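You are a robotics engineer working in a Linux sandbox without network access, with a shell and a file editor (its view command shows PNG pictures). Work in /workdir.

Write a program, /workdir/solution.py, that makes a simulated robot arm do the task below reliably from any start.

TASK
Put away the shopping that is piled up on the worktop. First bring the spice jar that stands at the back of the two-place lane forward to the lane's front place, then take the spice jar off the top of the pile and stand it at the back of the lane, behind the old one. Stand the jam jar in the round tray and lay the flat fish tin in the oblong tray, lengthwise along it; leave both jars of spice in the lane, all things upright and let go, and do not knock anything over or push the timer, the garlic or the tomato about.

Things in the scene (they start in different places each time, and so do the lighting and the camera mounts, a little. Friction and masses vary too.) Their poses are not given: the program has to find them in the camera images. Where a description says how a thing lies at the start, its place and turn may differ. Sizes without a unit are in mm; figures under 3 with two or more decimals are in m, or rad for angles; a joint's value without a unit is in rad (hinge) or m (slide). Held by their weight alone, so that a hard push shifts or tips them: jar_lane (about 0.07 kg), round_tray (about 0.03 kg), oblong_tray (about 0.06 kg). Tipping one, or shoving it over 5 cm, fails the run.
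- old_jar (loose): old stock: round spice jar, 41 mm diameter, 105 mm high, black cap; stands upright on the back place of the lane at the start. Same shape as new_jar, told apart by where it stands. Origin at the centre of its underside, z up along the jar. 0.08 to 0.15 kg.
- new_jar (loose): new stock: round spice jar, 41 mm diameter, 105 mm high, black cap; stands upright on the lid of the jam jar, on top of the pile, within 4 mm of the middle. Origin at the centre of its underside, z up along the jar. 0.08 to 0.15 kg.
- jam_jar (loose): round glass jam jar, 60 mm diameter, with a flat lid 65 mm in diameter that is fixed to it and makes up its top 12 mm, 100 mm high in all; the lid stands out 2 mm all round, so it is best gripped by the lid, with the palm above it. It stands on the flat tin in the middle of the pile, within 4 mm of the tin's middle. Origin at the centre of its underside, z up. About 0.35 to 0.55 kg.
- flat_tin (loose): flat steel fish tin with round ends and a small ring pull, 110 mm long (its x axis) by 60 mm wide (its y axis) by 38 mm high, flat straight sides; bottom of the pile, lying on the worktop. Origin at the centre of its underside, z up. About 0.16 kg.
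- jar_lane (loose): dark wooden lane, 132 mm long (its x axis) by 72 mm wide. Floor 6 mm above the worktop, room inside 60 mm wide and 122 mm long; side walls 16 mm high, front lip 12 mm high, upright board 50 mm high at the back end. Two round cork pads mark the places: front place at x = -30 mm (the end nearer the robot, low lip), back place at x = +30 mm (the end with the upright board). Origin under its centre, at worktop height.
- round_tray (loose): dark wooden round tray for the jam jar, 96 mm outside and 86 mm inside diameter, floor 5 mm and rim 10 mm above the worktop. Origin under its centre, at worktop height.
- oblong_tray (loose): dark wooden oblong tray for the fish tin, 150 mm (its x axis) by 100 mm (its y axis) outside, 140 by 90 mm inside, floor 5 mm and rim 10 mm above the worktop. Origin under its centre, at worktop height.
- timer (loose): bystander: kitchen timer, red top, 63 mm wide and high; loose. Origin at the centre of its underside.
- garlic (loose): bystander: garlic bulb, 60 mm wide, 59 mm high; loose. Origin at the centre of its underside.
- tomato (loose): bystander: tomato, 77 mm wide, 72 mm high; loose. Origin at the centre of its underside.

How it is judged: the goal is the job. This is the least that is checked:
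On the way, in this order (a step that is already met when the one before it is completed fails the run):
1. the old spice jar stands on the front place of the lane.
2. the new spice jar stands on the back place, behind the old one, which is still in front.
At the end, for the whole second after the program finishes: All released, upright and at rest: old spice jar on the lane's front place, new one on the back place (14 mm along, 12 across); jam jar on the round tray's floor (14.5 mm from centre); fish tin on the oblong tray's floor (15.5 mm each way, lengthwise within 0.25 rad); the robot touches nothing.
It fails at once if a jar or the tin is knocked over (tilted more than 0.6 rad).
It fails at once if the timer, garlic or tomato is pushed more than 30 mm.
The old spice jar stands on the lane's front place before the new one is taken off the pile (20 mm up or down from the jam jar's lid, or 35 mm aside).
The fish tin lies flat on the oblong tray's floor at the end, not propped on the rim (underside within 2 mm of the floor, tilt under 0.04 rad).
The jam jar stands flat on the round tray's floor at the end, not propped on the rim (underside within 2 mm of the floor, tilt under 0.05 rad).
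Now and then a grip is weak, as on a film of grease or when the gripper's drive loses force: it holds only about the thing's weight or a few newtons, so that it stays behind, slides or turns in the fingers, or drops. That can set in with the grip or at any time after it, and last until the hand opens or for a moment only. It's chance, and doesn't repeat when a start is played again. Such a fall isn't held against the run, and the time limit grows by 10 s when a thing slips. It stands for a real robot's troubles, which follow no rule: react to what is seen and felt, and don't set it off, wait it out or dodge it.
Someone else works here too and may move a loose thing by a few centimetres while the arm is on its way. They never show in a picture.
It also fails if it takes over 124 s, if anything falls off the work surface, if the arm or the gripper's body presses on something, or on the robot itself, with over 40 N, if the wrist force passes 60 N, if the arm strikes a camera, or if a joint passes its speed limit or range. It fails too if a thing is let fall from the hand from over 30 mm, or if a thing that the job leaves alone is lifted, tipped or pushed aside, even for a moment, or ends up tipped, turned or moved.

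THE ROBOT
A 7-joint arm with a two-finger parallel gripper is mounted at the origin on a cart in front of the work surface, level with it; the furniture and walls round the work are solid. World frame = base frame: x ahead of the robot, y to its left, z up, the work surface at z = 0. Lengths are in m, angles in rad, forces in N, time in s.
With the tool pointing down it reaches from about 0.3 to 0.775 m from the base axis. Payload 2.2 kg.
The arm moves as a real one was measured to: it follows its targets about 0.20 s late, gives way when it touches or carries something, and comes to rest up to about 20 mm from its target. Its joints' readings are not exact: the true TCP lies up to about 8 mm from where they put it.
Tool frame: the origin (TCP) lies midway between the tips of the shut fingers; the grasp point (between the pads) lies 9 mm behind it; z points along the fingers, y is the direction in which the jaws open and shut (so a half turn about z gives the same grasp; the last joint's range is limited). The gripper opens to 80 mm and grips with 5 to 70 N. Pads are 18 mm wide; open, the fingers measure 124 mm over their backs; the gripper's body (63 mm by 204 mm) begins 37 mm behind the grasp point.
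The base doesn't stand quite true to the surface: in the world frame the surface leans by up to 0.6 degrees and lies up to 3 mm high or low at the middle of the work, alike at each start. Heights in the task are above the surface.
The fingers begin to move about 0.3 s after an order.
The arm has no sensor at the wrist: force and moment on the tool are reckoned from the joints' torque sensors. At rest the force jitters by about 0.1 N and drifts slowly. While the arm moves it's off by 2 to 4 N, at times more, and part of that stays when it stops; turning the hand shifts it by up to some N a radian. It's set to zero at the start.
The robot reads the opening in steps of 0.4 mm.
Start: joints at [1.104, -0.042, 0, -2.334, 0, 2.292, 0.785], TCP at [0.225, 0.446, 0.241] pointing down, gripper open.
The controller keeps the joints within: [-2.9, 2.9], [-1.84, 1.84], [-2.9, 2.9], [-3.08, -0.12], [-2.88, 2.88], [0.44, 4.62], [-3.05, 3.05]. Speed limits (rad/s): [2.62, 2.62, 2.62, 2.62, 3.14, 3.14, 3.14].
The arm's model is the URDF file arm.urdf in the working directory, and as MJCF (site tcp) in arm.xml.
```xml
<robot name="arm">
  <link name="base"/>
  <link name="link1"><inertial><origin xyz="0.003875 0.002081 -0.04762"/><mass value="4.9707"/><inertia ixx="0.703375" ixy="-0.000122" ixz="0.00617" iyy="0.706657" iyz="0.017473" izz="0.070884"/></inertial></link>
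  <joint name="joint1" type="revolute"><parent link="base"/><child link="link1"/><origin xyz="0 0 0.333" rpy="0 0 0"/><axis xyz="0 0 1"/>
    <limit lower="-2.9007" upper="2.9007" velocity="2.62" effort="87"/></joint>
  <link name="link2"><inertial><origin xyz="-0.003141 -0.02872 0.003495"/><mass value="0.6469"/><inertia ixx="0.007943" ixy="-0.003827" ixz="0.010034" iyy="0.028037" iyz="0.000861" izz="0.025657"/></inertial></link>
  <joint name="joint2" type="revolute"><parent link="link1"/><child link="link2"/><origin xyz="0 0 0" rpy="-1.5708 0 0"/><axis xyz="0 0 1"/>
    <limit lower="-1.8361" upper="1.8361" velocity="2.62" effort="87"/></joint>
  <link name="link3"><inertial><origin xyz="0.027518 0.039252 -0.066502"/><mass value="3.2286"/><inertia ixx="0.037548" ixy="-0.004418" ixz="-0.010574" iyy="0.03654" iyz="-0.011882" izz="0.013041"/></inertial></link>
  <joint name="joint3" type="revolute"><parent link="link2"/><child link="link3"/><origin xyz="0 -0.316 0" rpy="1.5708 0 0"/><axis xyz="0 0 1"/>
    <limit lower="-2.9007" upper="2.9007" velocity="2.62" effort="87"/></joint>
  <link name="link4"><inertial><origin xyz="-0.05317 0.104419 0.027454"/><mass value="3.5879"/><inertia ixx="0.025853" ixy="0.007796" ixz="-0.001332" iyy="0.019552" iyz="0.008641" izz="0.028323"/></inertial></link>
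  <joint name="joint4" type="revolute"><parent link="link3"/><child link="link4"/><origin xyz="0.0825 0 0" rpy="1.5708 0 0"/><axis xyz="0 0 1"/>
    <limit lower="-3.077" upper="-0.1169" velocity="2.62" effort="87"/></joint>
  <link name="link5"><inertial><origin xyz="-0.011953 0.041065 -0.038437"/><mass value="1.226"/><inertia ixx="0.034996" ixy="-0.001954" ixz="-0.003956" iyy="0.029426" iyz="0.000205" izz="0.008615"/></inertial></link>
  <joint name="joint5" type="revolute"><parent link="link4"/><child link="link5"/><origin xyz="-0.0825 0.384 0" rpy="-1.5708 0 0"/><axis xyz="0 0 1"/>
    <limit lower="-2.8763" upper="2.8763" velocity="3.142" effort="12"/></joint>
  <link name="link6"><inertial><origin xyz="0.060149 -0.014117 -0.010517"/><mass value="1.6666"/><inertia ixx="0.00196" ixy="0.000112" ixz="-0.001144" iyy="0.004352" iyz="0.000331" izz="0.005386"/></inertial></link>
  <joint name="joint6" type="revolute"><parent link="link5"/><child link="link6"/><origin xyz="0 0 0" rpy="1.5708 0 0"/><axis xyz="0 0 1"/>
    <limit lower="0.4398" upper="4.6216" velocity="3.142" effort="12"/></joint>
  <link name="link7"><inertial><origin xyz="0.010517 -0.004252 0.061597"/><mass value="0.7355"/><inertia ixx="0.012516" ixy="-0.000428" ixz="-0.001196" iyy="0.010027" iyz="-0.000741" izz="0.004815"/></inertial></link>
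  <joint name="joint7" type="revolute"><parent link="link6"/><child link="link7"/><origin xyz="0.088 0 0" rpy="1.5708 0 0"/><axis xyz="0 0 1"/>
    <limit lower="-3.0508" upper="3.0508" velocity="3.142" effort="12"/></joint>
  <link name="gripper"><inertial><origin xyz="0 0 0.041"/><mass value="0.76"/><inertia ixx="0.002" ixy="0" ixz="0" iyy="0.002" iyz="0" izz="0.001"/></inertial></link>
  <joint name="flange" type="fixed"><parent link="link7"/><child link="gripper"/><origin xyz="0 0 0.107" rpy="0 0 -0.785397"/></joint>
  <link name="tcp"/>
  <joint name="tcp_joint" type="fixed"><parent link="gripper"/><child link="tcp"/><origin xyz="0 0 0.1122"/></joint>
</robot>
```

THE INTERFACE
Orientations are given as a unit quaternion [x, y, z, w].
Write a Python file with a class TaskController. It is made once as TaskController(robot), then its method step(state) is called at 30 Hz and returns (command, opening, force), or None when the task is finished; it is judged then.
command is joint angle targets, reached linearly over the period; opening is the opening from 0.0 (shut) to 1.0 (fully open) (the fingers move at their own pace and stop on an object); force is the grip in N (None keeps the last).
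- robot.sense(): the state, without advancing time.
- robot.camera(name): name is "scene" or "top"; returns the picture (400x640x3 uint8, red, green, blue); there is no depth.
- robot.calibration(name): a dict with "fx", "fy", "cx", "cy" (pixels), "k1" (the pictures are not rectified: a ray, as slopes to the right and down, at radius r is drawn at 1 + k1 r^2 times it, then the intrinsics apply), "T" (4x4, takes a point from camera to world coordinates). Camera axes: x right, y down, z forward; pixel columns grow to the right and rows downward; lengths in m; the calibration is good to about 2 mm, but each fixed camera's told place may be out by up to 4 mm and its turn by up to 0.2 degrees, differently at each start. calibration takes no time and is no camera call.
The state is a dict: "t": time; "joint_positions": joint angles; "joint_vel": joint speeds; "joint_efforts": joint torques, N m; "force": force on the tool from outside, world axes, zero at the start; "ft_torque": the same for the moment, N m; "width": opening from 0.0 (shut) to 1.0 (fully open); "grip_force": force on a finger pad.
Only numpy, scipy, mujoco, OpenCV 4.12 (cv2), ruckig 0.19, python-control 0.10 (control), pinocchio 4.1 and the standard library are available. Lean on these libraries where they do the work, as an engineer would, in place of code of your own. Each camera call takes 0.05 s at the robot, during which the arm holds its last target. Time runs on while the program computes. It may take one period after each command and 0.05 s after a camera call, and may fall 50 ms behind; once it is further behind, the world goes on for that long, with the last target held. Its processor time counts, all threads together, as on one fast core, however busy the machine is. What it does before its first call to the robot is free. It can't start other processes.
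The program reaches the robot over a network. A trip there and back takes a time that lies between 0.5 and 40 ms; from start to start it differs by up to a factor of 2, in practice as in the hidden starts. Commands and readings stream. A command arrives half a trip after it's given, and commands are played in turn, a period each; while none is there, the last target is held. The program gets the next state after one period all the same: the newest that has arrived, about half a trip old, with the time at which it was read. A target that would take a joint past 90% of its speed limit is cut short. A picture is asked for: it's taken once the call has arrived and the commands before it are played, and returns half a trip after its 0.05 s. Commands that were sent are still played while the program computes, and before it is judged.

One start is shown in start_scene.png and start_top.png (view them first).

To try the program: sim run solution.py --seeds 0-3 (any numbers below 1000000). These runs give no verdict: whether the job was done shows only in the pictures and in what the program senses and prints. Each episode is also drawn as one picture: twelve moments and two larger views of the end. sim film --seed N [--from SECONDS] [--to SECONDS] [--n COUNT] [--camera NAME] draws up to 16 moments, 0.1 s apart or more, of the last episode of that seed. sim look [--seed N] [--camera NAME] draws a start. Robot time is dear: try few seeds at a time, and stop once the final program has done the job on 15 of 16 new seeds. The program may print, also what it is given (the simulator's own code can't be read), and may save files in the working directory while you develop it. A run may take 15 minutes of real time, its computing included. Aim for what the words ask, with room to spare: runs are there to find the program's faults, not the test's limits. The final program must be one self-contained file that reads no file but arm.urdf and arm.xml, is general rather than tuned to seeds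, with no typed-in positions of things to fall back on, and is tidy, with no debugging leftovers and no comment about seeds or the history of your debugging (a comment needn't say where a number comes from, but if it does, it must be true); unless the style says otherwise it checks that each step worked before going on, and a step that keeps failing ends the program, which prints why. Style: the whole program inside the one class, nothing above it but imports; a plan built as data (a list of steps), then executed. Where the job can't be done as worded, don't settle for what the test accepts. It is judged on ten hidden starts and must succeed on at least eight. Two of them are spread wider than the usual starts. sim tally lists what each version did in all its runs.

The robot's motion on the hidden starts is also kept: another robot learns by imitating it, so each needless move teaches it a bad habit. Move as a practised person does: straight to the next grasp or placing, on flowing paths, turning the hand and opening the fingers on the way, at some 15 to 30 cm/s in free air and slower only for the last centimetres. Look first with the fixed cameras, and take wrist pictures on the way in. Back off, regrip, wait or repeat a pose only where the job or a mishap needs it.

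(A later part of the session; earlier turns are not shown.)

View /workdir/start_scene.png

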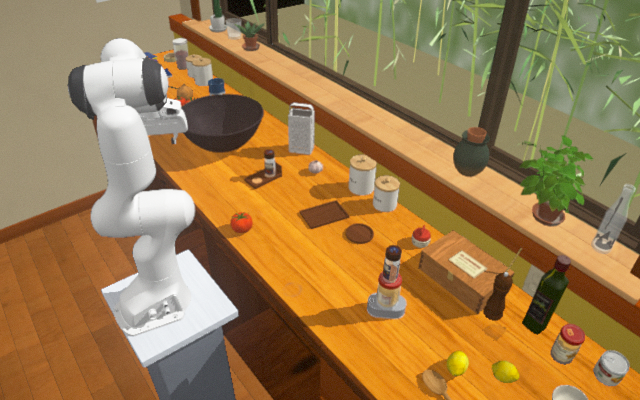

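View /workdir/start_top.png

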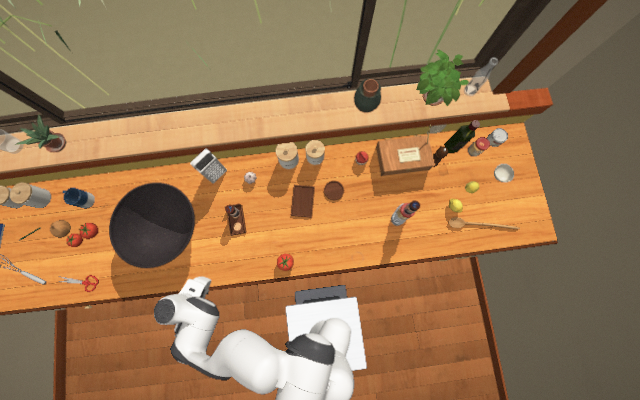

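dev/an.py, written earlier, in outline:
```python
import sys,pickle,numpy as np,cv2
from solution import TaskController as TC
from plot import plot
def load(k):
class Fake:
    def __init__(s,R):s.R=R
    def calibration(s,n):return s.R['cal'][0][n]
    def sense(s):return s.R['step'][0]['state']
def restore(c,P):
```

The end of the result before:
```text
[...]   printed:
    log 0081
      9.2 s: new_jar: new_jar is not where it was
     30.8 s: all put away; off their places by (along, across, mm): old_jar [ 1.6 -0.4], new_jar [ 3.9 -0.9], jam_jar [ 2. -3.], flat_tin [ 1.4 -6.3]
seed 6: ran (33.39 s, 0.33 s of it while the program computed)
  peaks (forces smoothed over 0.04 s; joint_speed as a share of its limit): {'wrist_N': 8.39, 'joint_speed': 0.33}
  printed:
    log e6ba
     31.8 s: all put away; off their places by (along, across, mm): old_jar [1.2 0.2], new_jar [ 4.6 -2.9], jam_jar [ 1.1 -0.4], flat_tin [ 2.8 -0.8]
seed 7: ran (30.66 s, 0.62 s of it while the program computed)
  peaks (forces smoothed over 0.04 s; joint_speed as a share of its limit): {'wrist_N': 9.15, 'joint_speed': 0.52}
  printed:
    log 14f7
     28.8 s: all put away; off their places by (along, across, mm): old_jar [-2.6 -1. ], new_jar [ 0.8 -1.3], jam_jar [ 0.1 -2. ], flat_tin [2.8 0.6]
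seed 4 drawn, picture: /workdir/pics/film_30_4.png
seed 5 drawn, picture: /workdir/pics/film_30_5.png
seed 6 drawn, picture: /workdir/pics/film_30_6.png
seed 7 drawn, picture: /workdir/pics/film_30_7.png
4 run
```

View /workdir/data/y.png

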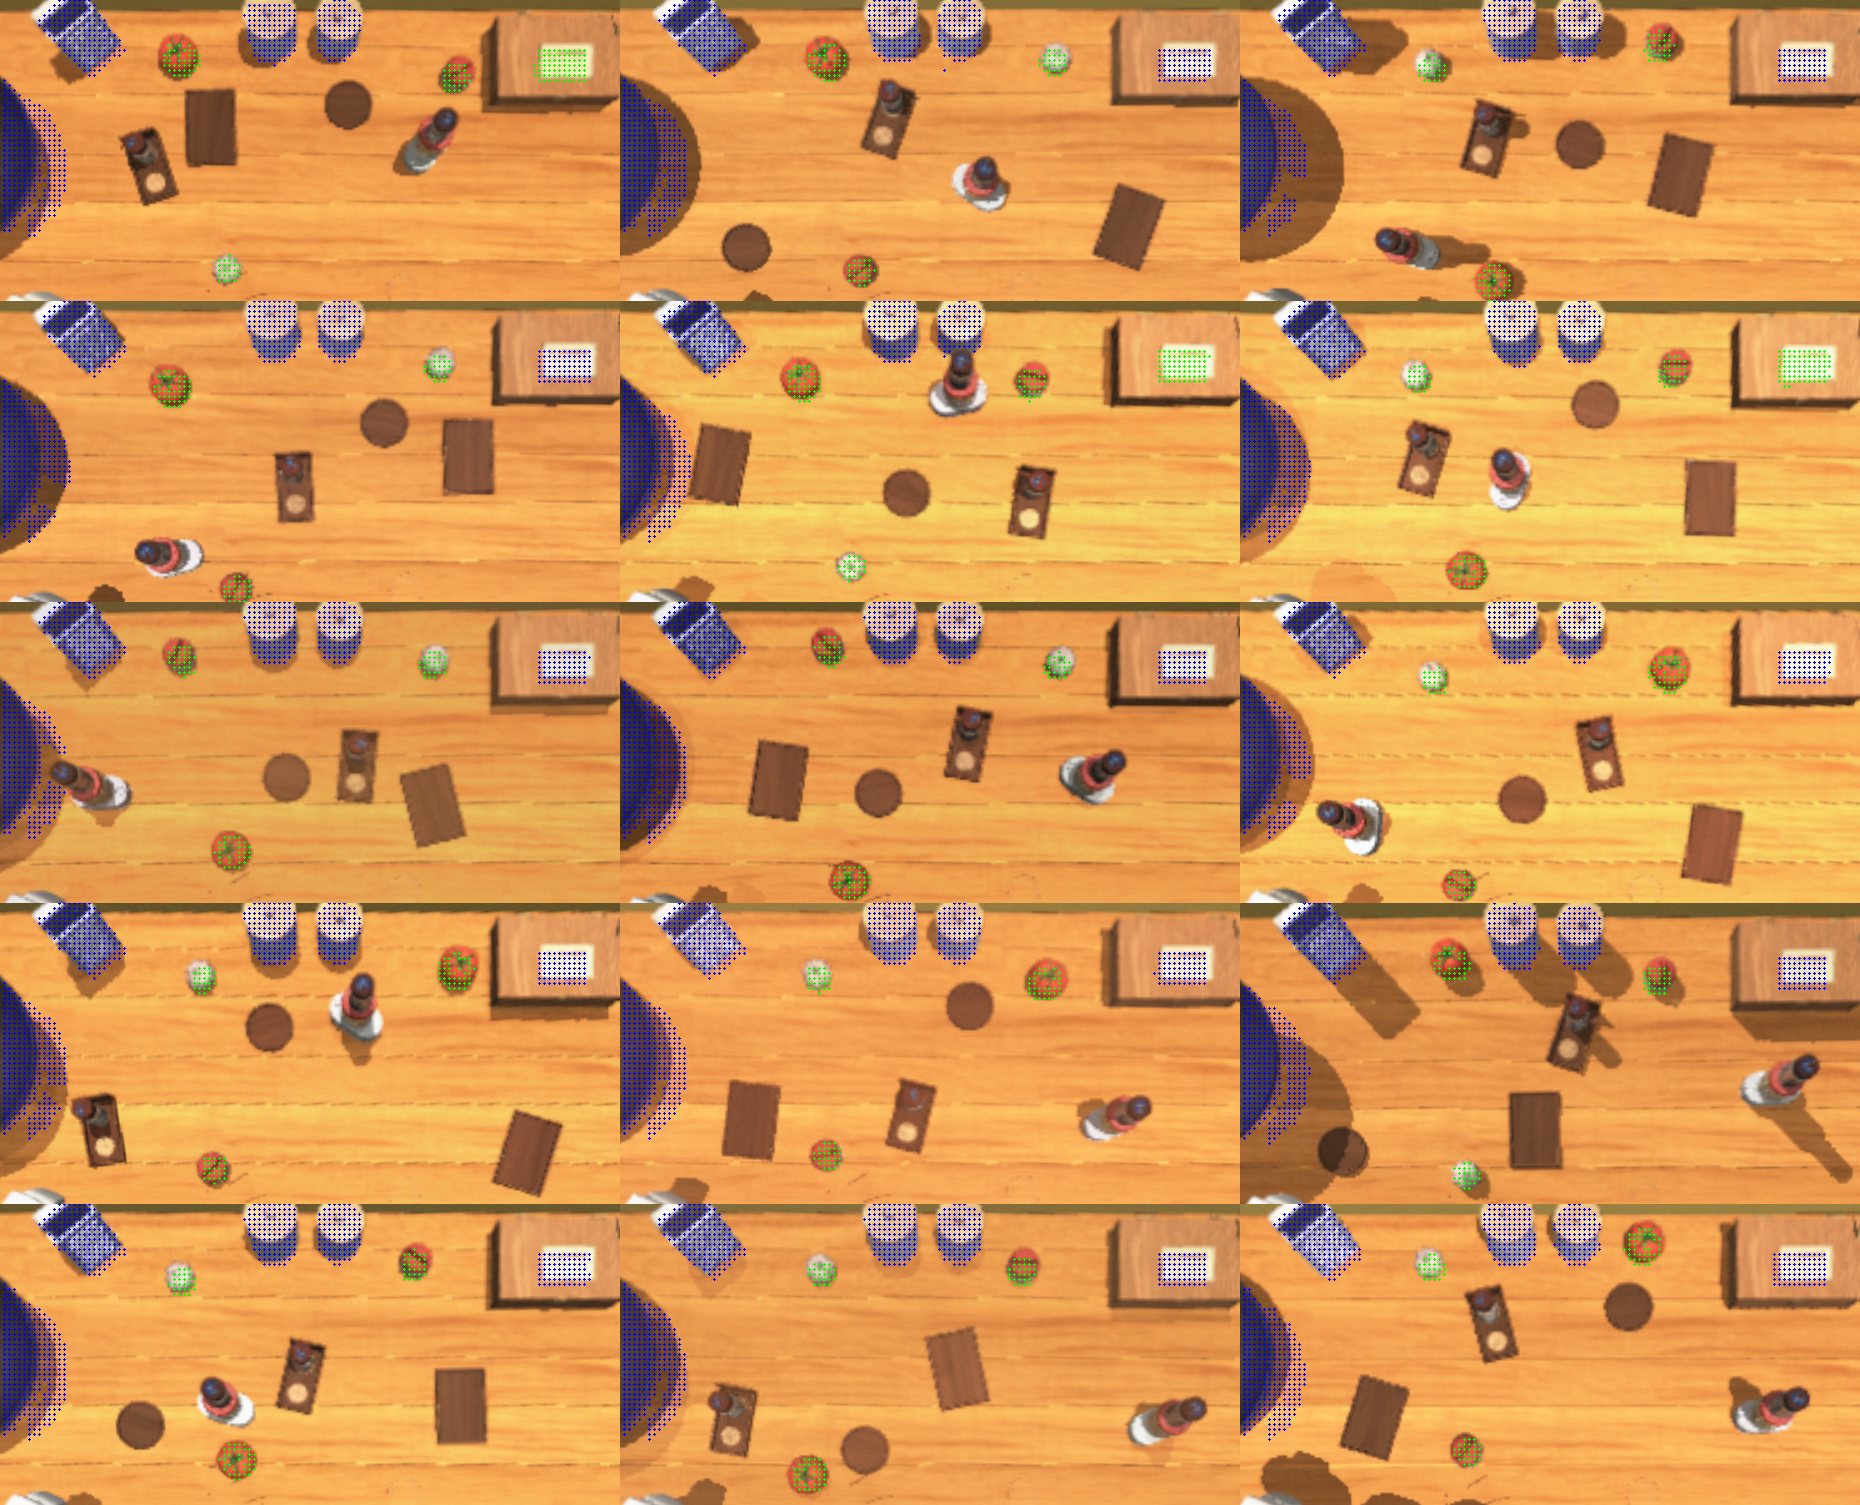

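```bash
cd /workdir; python dev/an.py 0081 npi | awk '($1>7 && $1<12) || $1>22 || /hangs|grasp/'; for k in 221b e6ba 14f7; do python dev/an.py $k n | grep hangs | cut -d' ' -f3- | tr '\n' ';'; echo; done
```

View /workdir/data/z.png

View /workdir/data/y.png

```text
0.78 grasp {'yaw': -0.151, 'release yaw': -0.151, 'shift': 0.0, 'depth': 0.034, 'lean': 0.0}
5.64 hangs [1.  0.8 1.8] -0.031
5.93 hangs [0.4 0.9 2.2] -0.024
7.67 score flat_tin 0.91 77 [704.1 -56.9   0. ] 1.79
7.70 score oblong_tray 0.89 105 [571.  417.8   0. ] -0.19
7.73 score jar_lane 0.93 98 [ 494.5 -202.2    0. ] -0.15
7.77 score round_tray 0.90 82 [515.3  45.8   0. ] 0.00
7.80 score old_jar 0.80 42 [ 465.9 -198.1    6. ] -0.15
7.83 score jam_jar 0.81 70 [701.8 -59.   38. ] 0.00
7.87 score new_jar 0.67 103 [698.2 -58.  138. ] 0.00
7.93 score new_jar 0.67 103 [697.9 -58.2 138.5] 0.00
7.97 grasp {'yaw': -0.153, 'release yaw': -0.153, 'shift': 0.0, 'depth': 0.034, 'lean': 0.0}
9.03 score flat_tin 0.91 67 [703.6 -56.9   0. ] 1.78
9.07 score jam_jar 0.82 69 [702.6 -58.9  38. ] 0.00
9.10 score new_jar 0.30 41 [699.7 -58.6 138. ] 0.00
9.17 score new_jar 0.32 43 [672.6 -70.1   0. ] 0.00
10.17 score flat_tin 0.91 67 [703.3 -56.6   0. ] 1.77
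10.20 score oblong_tray 0.92 191 [570.7 417.9   0. ] -0.19
10.23 score jar_lane 0.92 159 [ 494.  -202.4    0. ] -0.16
10.27 score round_tray 0.91 75 [515.3  45.9   0. ] 0.00
10.30 score old_jar 0.85 86 [ 466.3 -197.8    6. ] -0.15
10.33 score jam_jar 0.82 68 [702.4 -58.4  38. ] 0.00
10.37 score new_jar 0.50 73 [697.8 -59.2 138. ] 0.00
10.43 score new_jar 0.50 73 [697.1 -60.  138.5] 0.00
10.47 grasp {'yaw': -0.158, 'release yaw': -0.158, 'shift': 0.0, 'depth': 0.034, 'lean': 0.0}
10.80 score flat_tin 0.91 67 [703.3 -56.7   0. ] 1.77
10.83 score jam_jar 0.83 69 [702.2 -58.4  38. ] 0.00
10.87 score new_jar 0.51 73 [697.9 -59.5 138. ] 0.00
10.93 score new_jar 0.51 73 [697.2 -60.2 138.5] 0.00
13.03 hangs [10.1 -0.2  1.6] -0.116
13.93 hangs [ 6.6 -0.1  0.6] -0.078
16.30 grasp {'yaw': -0.16, 'release yaw': -0.16, 'shift': 0.0, 'depth': 0.017, 'lean': 0.0}
19.13 hangs [ 2.2 -0.2  0.7] -0.016
19.97 hangs [ 0.5 -0.4  0.1] 0.008
22.00 grasp {'yaw': -1.359, 'release yaw': -0.186, 'shift': -0.014, 'depth': 0.02, 'lean': 0.15}
22.97 score flat_tin 0.92 97 [704.4 -56.5   0. ] 1.78
26.40 hangs [-0.9 -0.1 -0.3] 0.035
26.40 hold flat_tin False [ 14.7   0.  -17.2] 0.000
26.40 release (0, -0.007, 0, 0.36)
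27.57 hangs [-0.8  0.2  1.2] 0.018
27.57 hold flat_tin False [ 14.5   0.  -16.5] 0.000
27.57 score oblong_tray 0.92 202 [570.6 417.9   0. ] -0.19
28.37 hangs [-0.7  0.4  0.8] 0.001
28.37 hold flat_tin False [ 14.1   0.  -17.1] 0.000
28.37 score oblong_tray 0.92 108 [570.  418.3   0. ] -0.19
30.53 score oblong_tray 0.88 45 [569.7 416.5   0. ] -0.17
30.57 score jar_lane 0.90 200 [ 494.3 -202.1    0. ] -0.15
30.60 score round_tray 0.91 107 [515.8  46.1   0. ] 0.00
30.63 score jam_jar 0.78 159 [517.8  43.1   5. ] -0.16
30.67 score flat_tin 0.63 7 [571.9 408.9   5. ] -0.18
30.70 score old_jar 0.79 110 [ 466.1 -198.1    6. ] -0.15
30.73 score new_jar 0.81 109 [ 527.7 -208.1    6. ] -0.16
[ 1.1 -0.2 -2.3] -0.012;[ 0.5  0.1 -1. ] -0.013;[-0.7 -0.  -1.5] 0.013;[1.  0.3 1.1] -0.011;[-0.8 -0.2 -0.1] 0.017;[-3.   0.7  0.7] 0.008;[ 0. -0. -0.] -0.011;[-0.7  0.2  1.5] -0.002;[-2.   1.   1.8] -0.003;
[ 3.4  0.4 -0.5] -0.048;[2.8 0.5 0.5] -0.042;[ 1.5 -0.  -0.6] -0.018;[3.1 0.2 0.4] -0.035;[2.4 0.8 0.6] -0.043;[-0.7  0.1 -1.4] -0.004;[-2.   0.8  1.8] 0.009;[-0.2  0.2 -1.2] 0.008;[1.  0.8 1.6] -0.014;[0.  0.1 1.3] 0.006;[-1.   1.   0.9] 0.008;
[1.4 0.8 1.4] -0.037;[1.4 0.6 1.6] -0.032;[-0.1  0.5  0.7] -0.013;[-0.1  0.6  0.2] -0.009;[1.4 1.1 1. ] -0.042;[-2.6  0.4  0.8] 0.014;[0.6 0.3 0.9] -0.012;[ 1.2 -0.1  1.7] -0.009;[ 0.1  0.8 -0.9] 0.001;[ 1.  -0.5  2.7] -0.007;[ 2.  -0.4  1.5] -0.014;
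```

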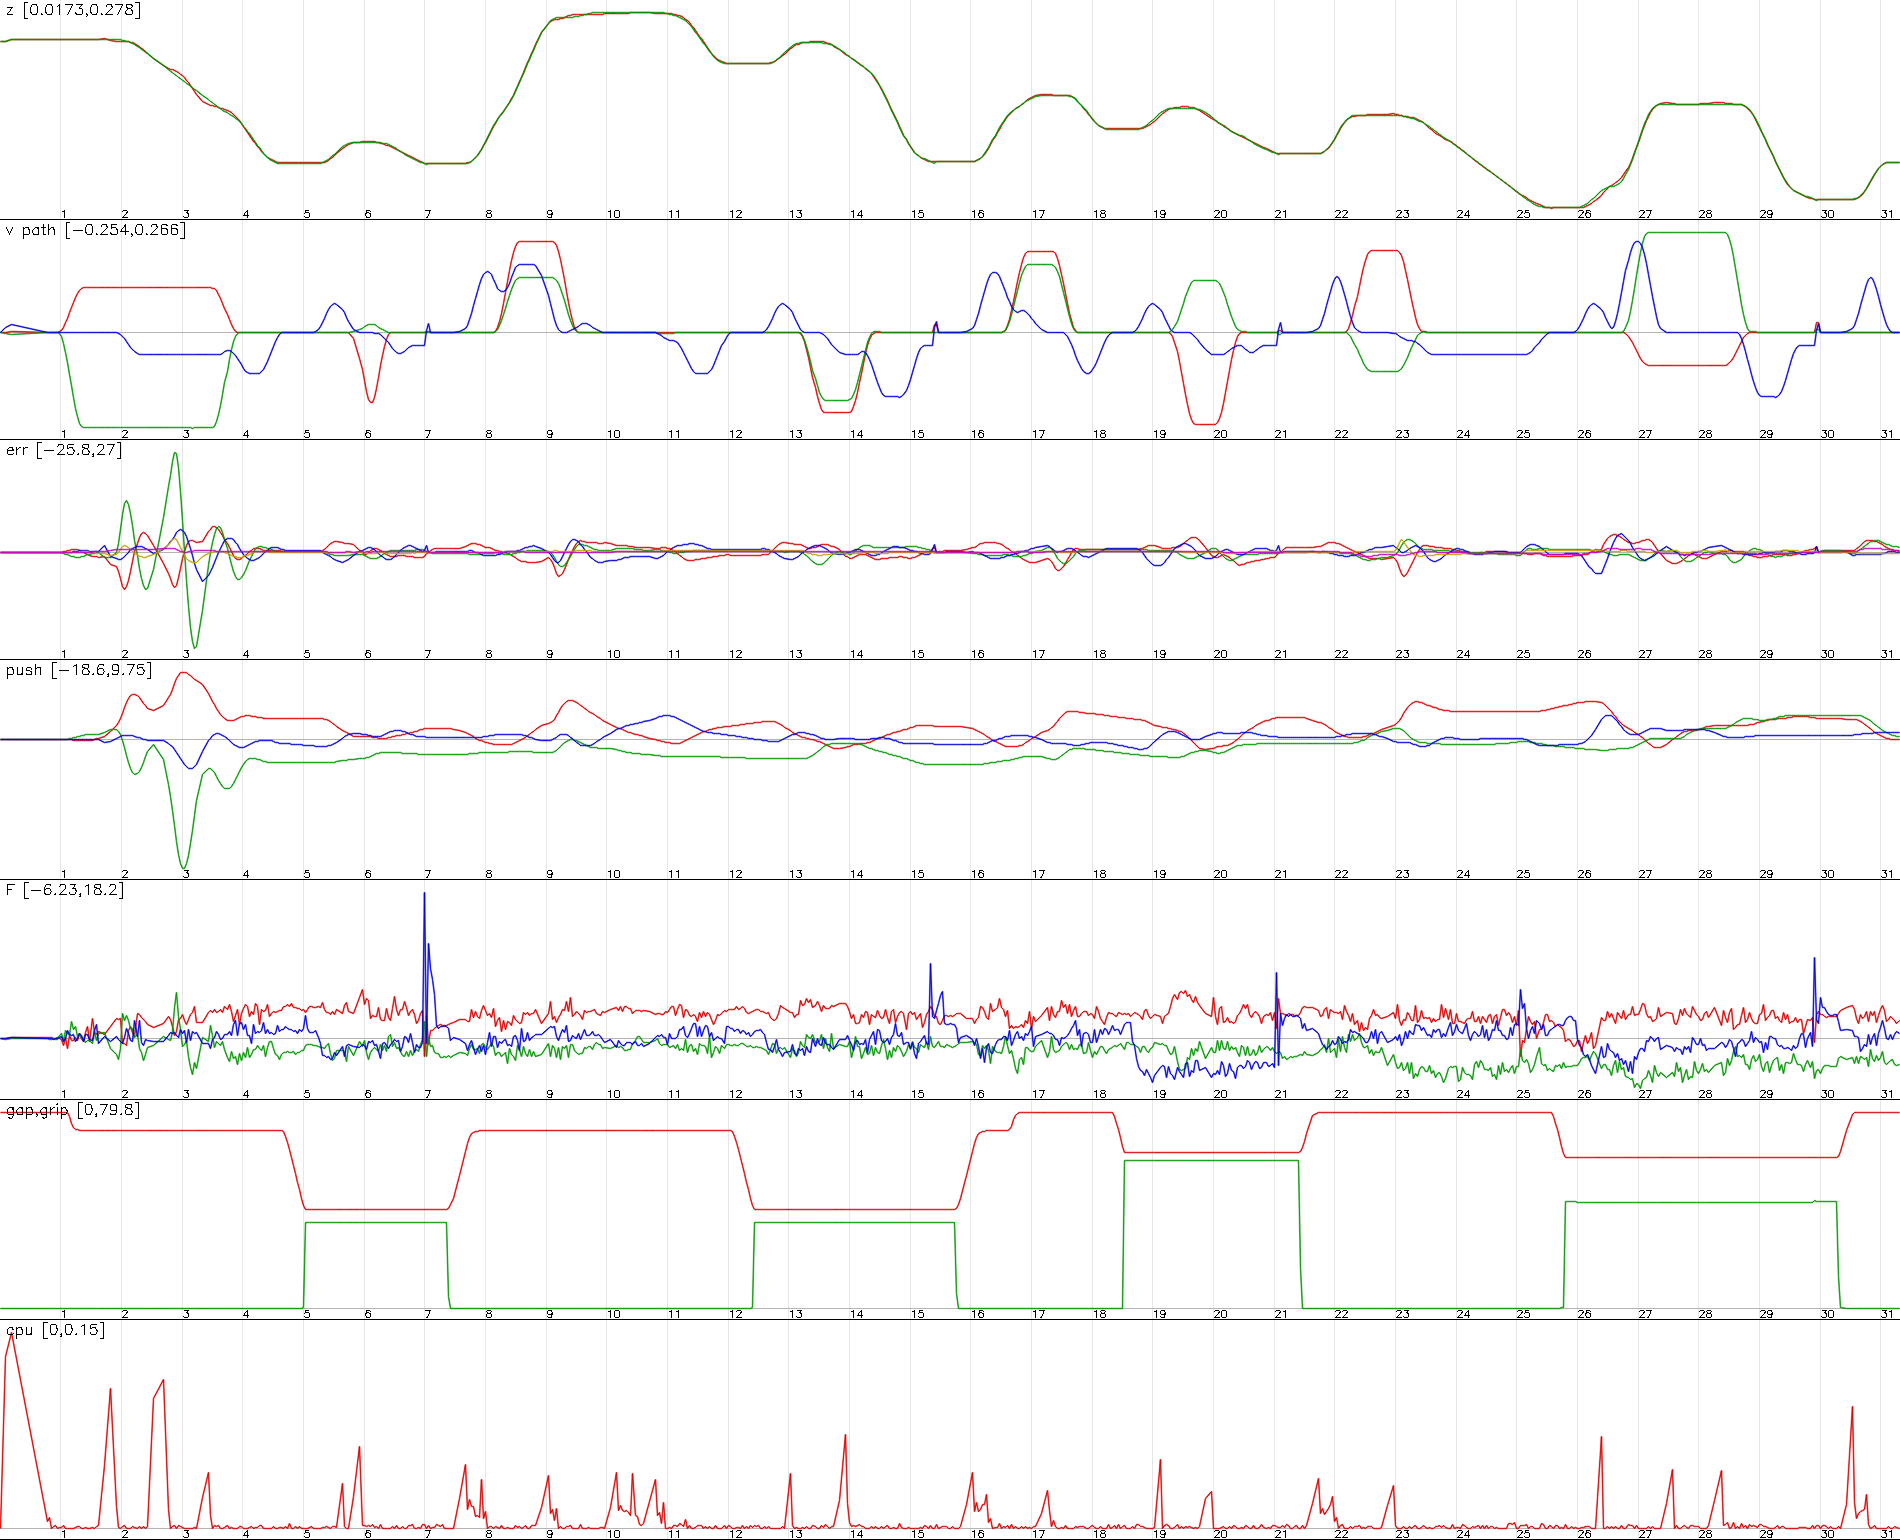

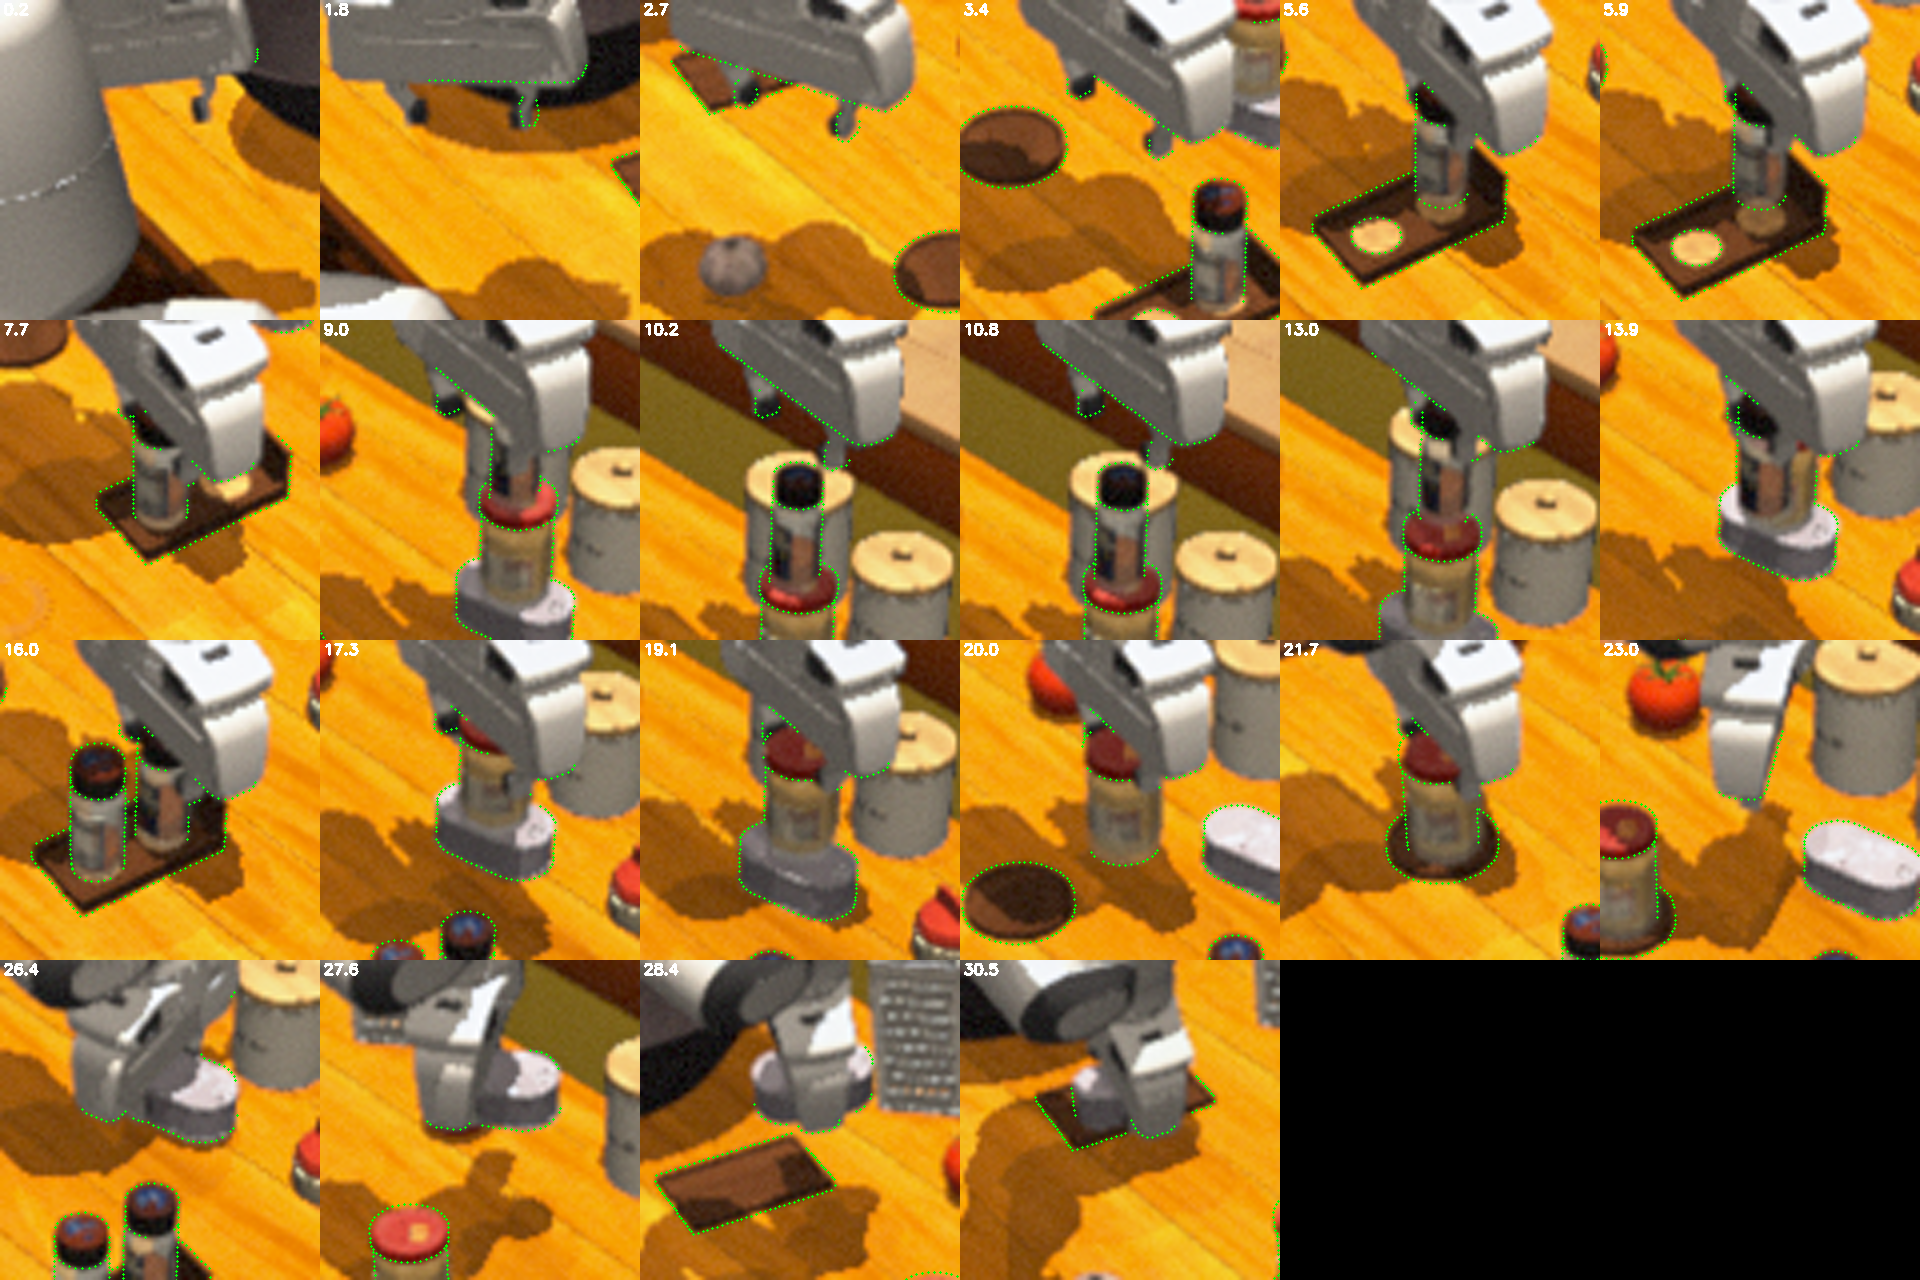

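```bash
cd /workdir; python - <<'E'
import sys;sys.path[:0]=['/workdir','/workdir/dev']
from an import *
R=load('0081');c=TC(Fake(R));row=[];last=None
for P in R['pic'][2:]:
    if P['camera']!='top' or (last is not None and (last==P['clutter']).all()):continue
    last=P['clutter'];restore(c,P);im=c._sample(P['picture'],c._project('top',c._grid(.002,.035)))
    for i,j in np.argwhere(c.clutter>0):cv2.circle(im,(j*5,i*5),1,(0,0,255) if c.clutter[i,j]>.1 else (0,255,0),-1)
    row.append(cv2.resize(im[::-1,::-1],None,fx=1.5,fy=1.5));print(P['state']['t'])
row=row[:6]
while len(row)%2:row.append(row[0]*0)
cv2.imwrite('/workdir/data/y.png',np.vstack([np.hstack(row[i:i+2]) for i in range(0,len(row),2)])[...,::-1])
E
```

View /workdir/data/y.png

```text
1.7167
8.9333
10.7
17.1667
22.8667
```

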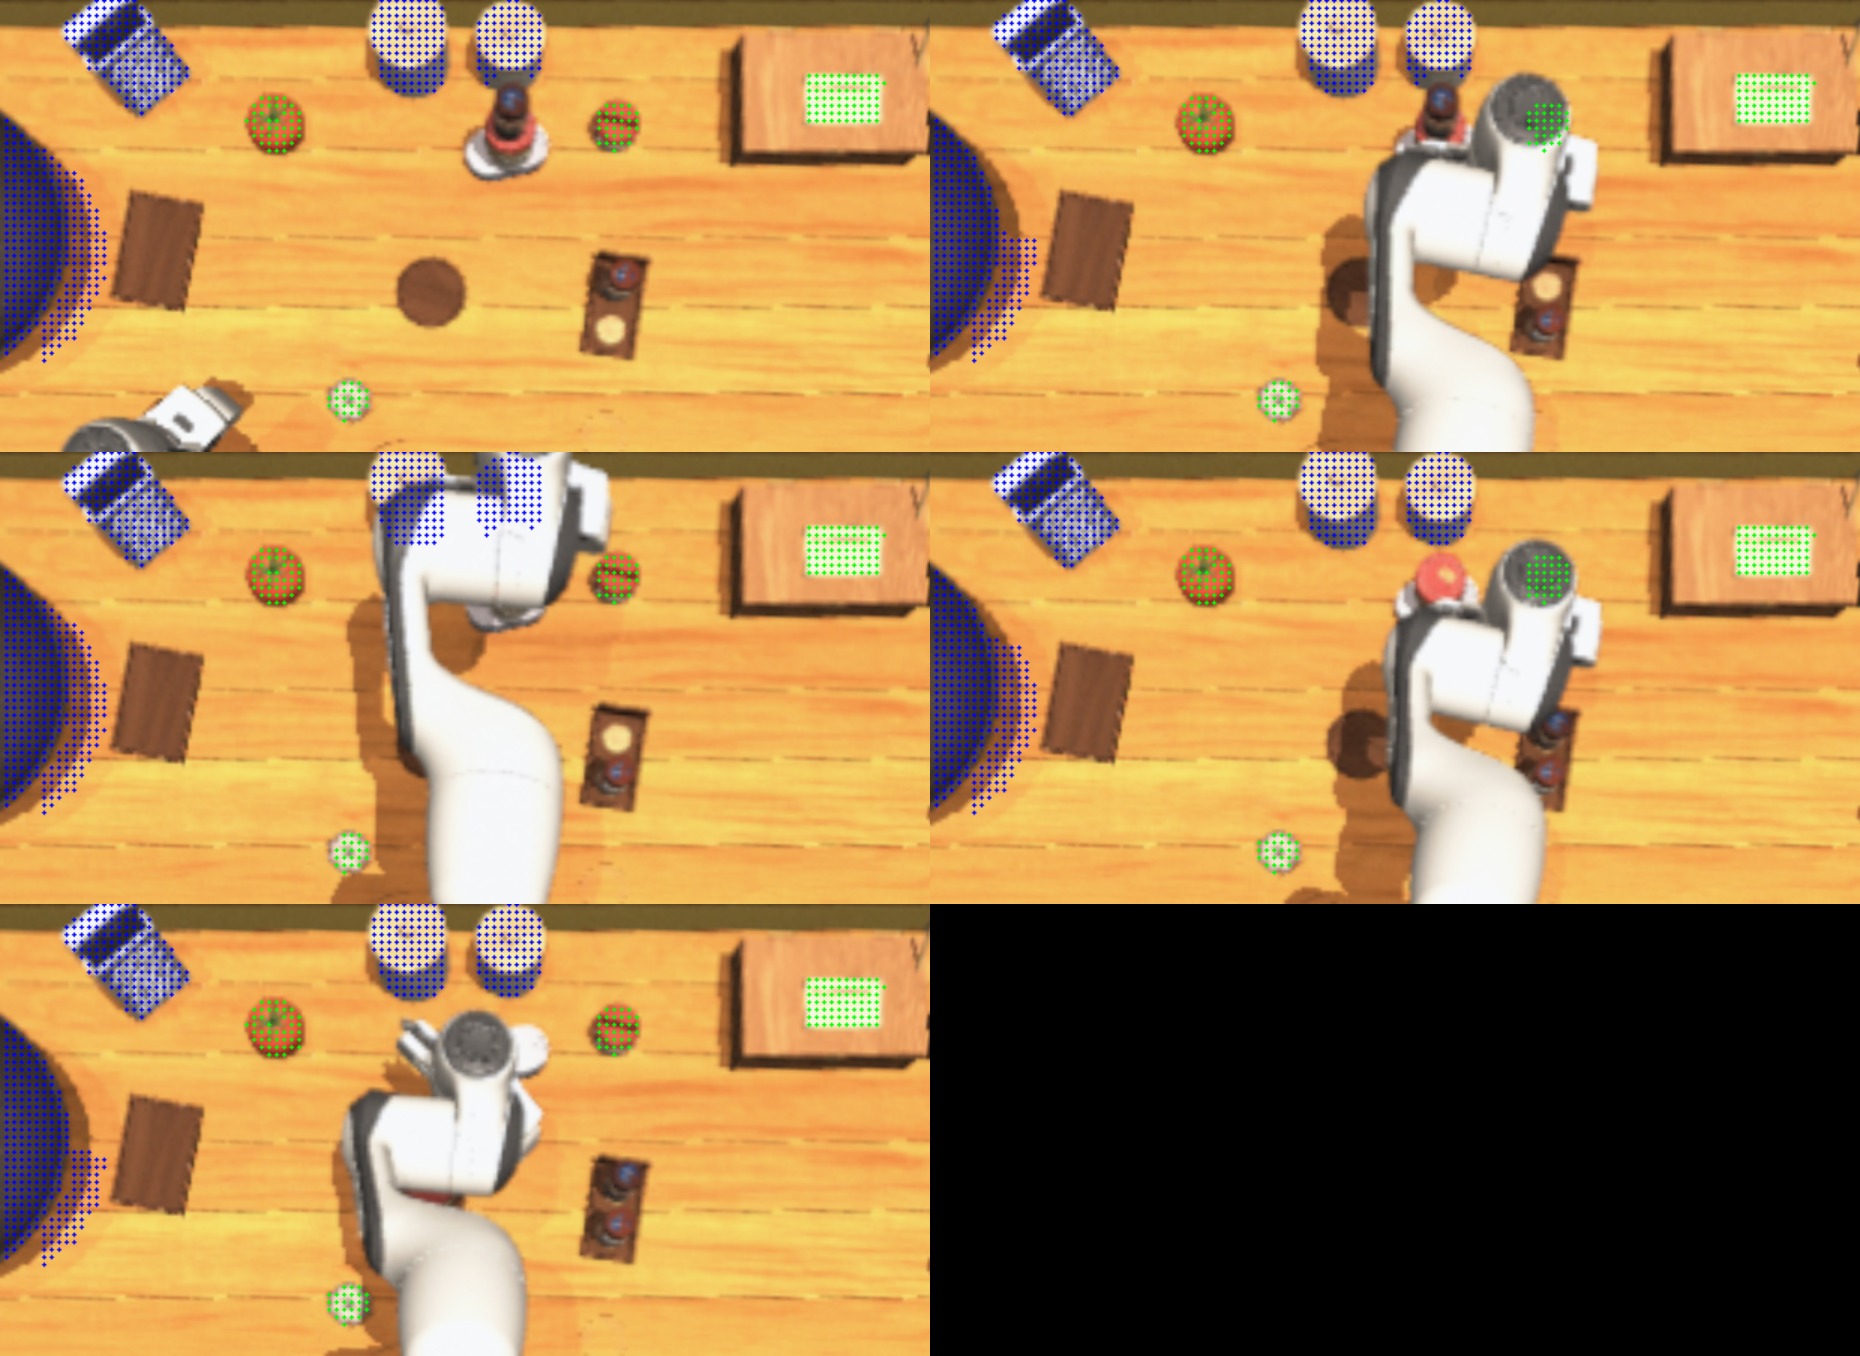

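```bash
cd /workdir; python - <<'E'
import sys;sys.path[:0]=['/workdir','/workdir/dev']
from an import *
R=load('0081');c=TC(Fake(R))
P=[P for P in R['pic'] if P['state']['t']>22.8][0];restore(c,P);s=c.PLAN[3]
print(c.clutter[46:52,50:64])
for sh in(-.014,0,.014):
  o=[]
  for d,l in((.022,0),(.02,.15),(.018,.28)):
    c.grasp=dict(yaw=-1.359,shift=sh,depth=d,lean=l);o.append(15-1e3*c._crowding(c._grasp_place(s)[None],.08,['flat_tin'])[0])
  print(sh,np.array(o))
E
```

```text
[[0.   0.   0.   0.   0.   0.   0.   0.   0.   0.   0.   0.   0.   0.  ]
 [0.   0.   0.   0.   0.   0.   0.   0.   0.   0.   0.   0.   0.   0.  ]
 [0.   0.   0.   0.   0.   0.12 0.12 0.12 0.   0.   0.   0.   0.   0.  ]
 [0.   0.   0.   0.12 0.12 0.12 0.12 0.12 0.12 0.12 0.   0.   0.   0.  ]
 [0.   0.   0.   0.12 0.12 0.12 0.12 0.12 0.12 0.12 0.   0.   0.   0.  ]
 [0.   0.   0.12 0.12 0.12 0.12 0.12 0.12 0.12 0.12 0.12 0.   0.   0.  ]]
-0.014 [-12.53  -6.62  -4.16]
0 [-18.46 -18.46  -9.83]
0.014 [-23.54 -20.61 -12.91]
```

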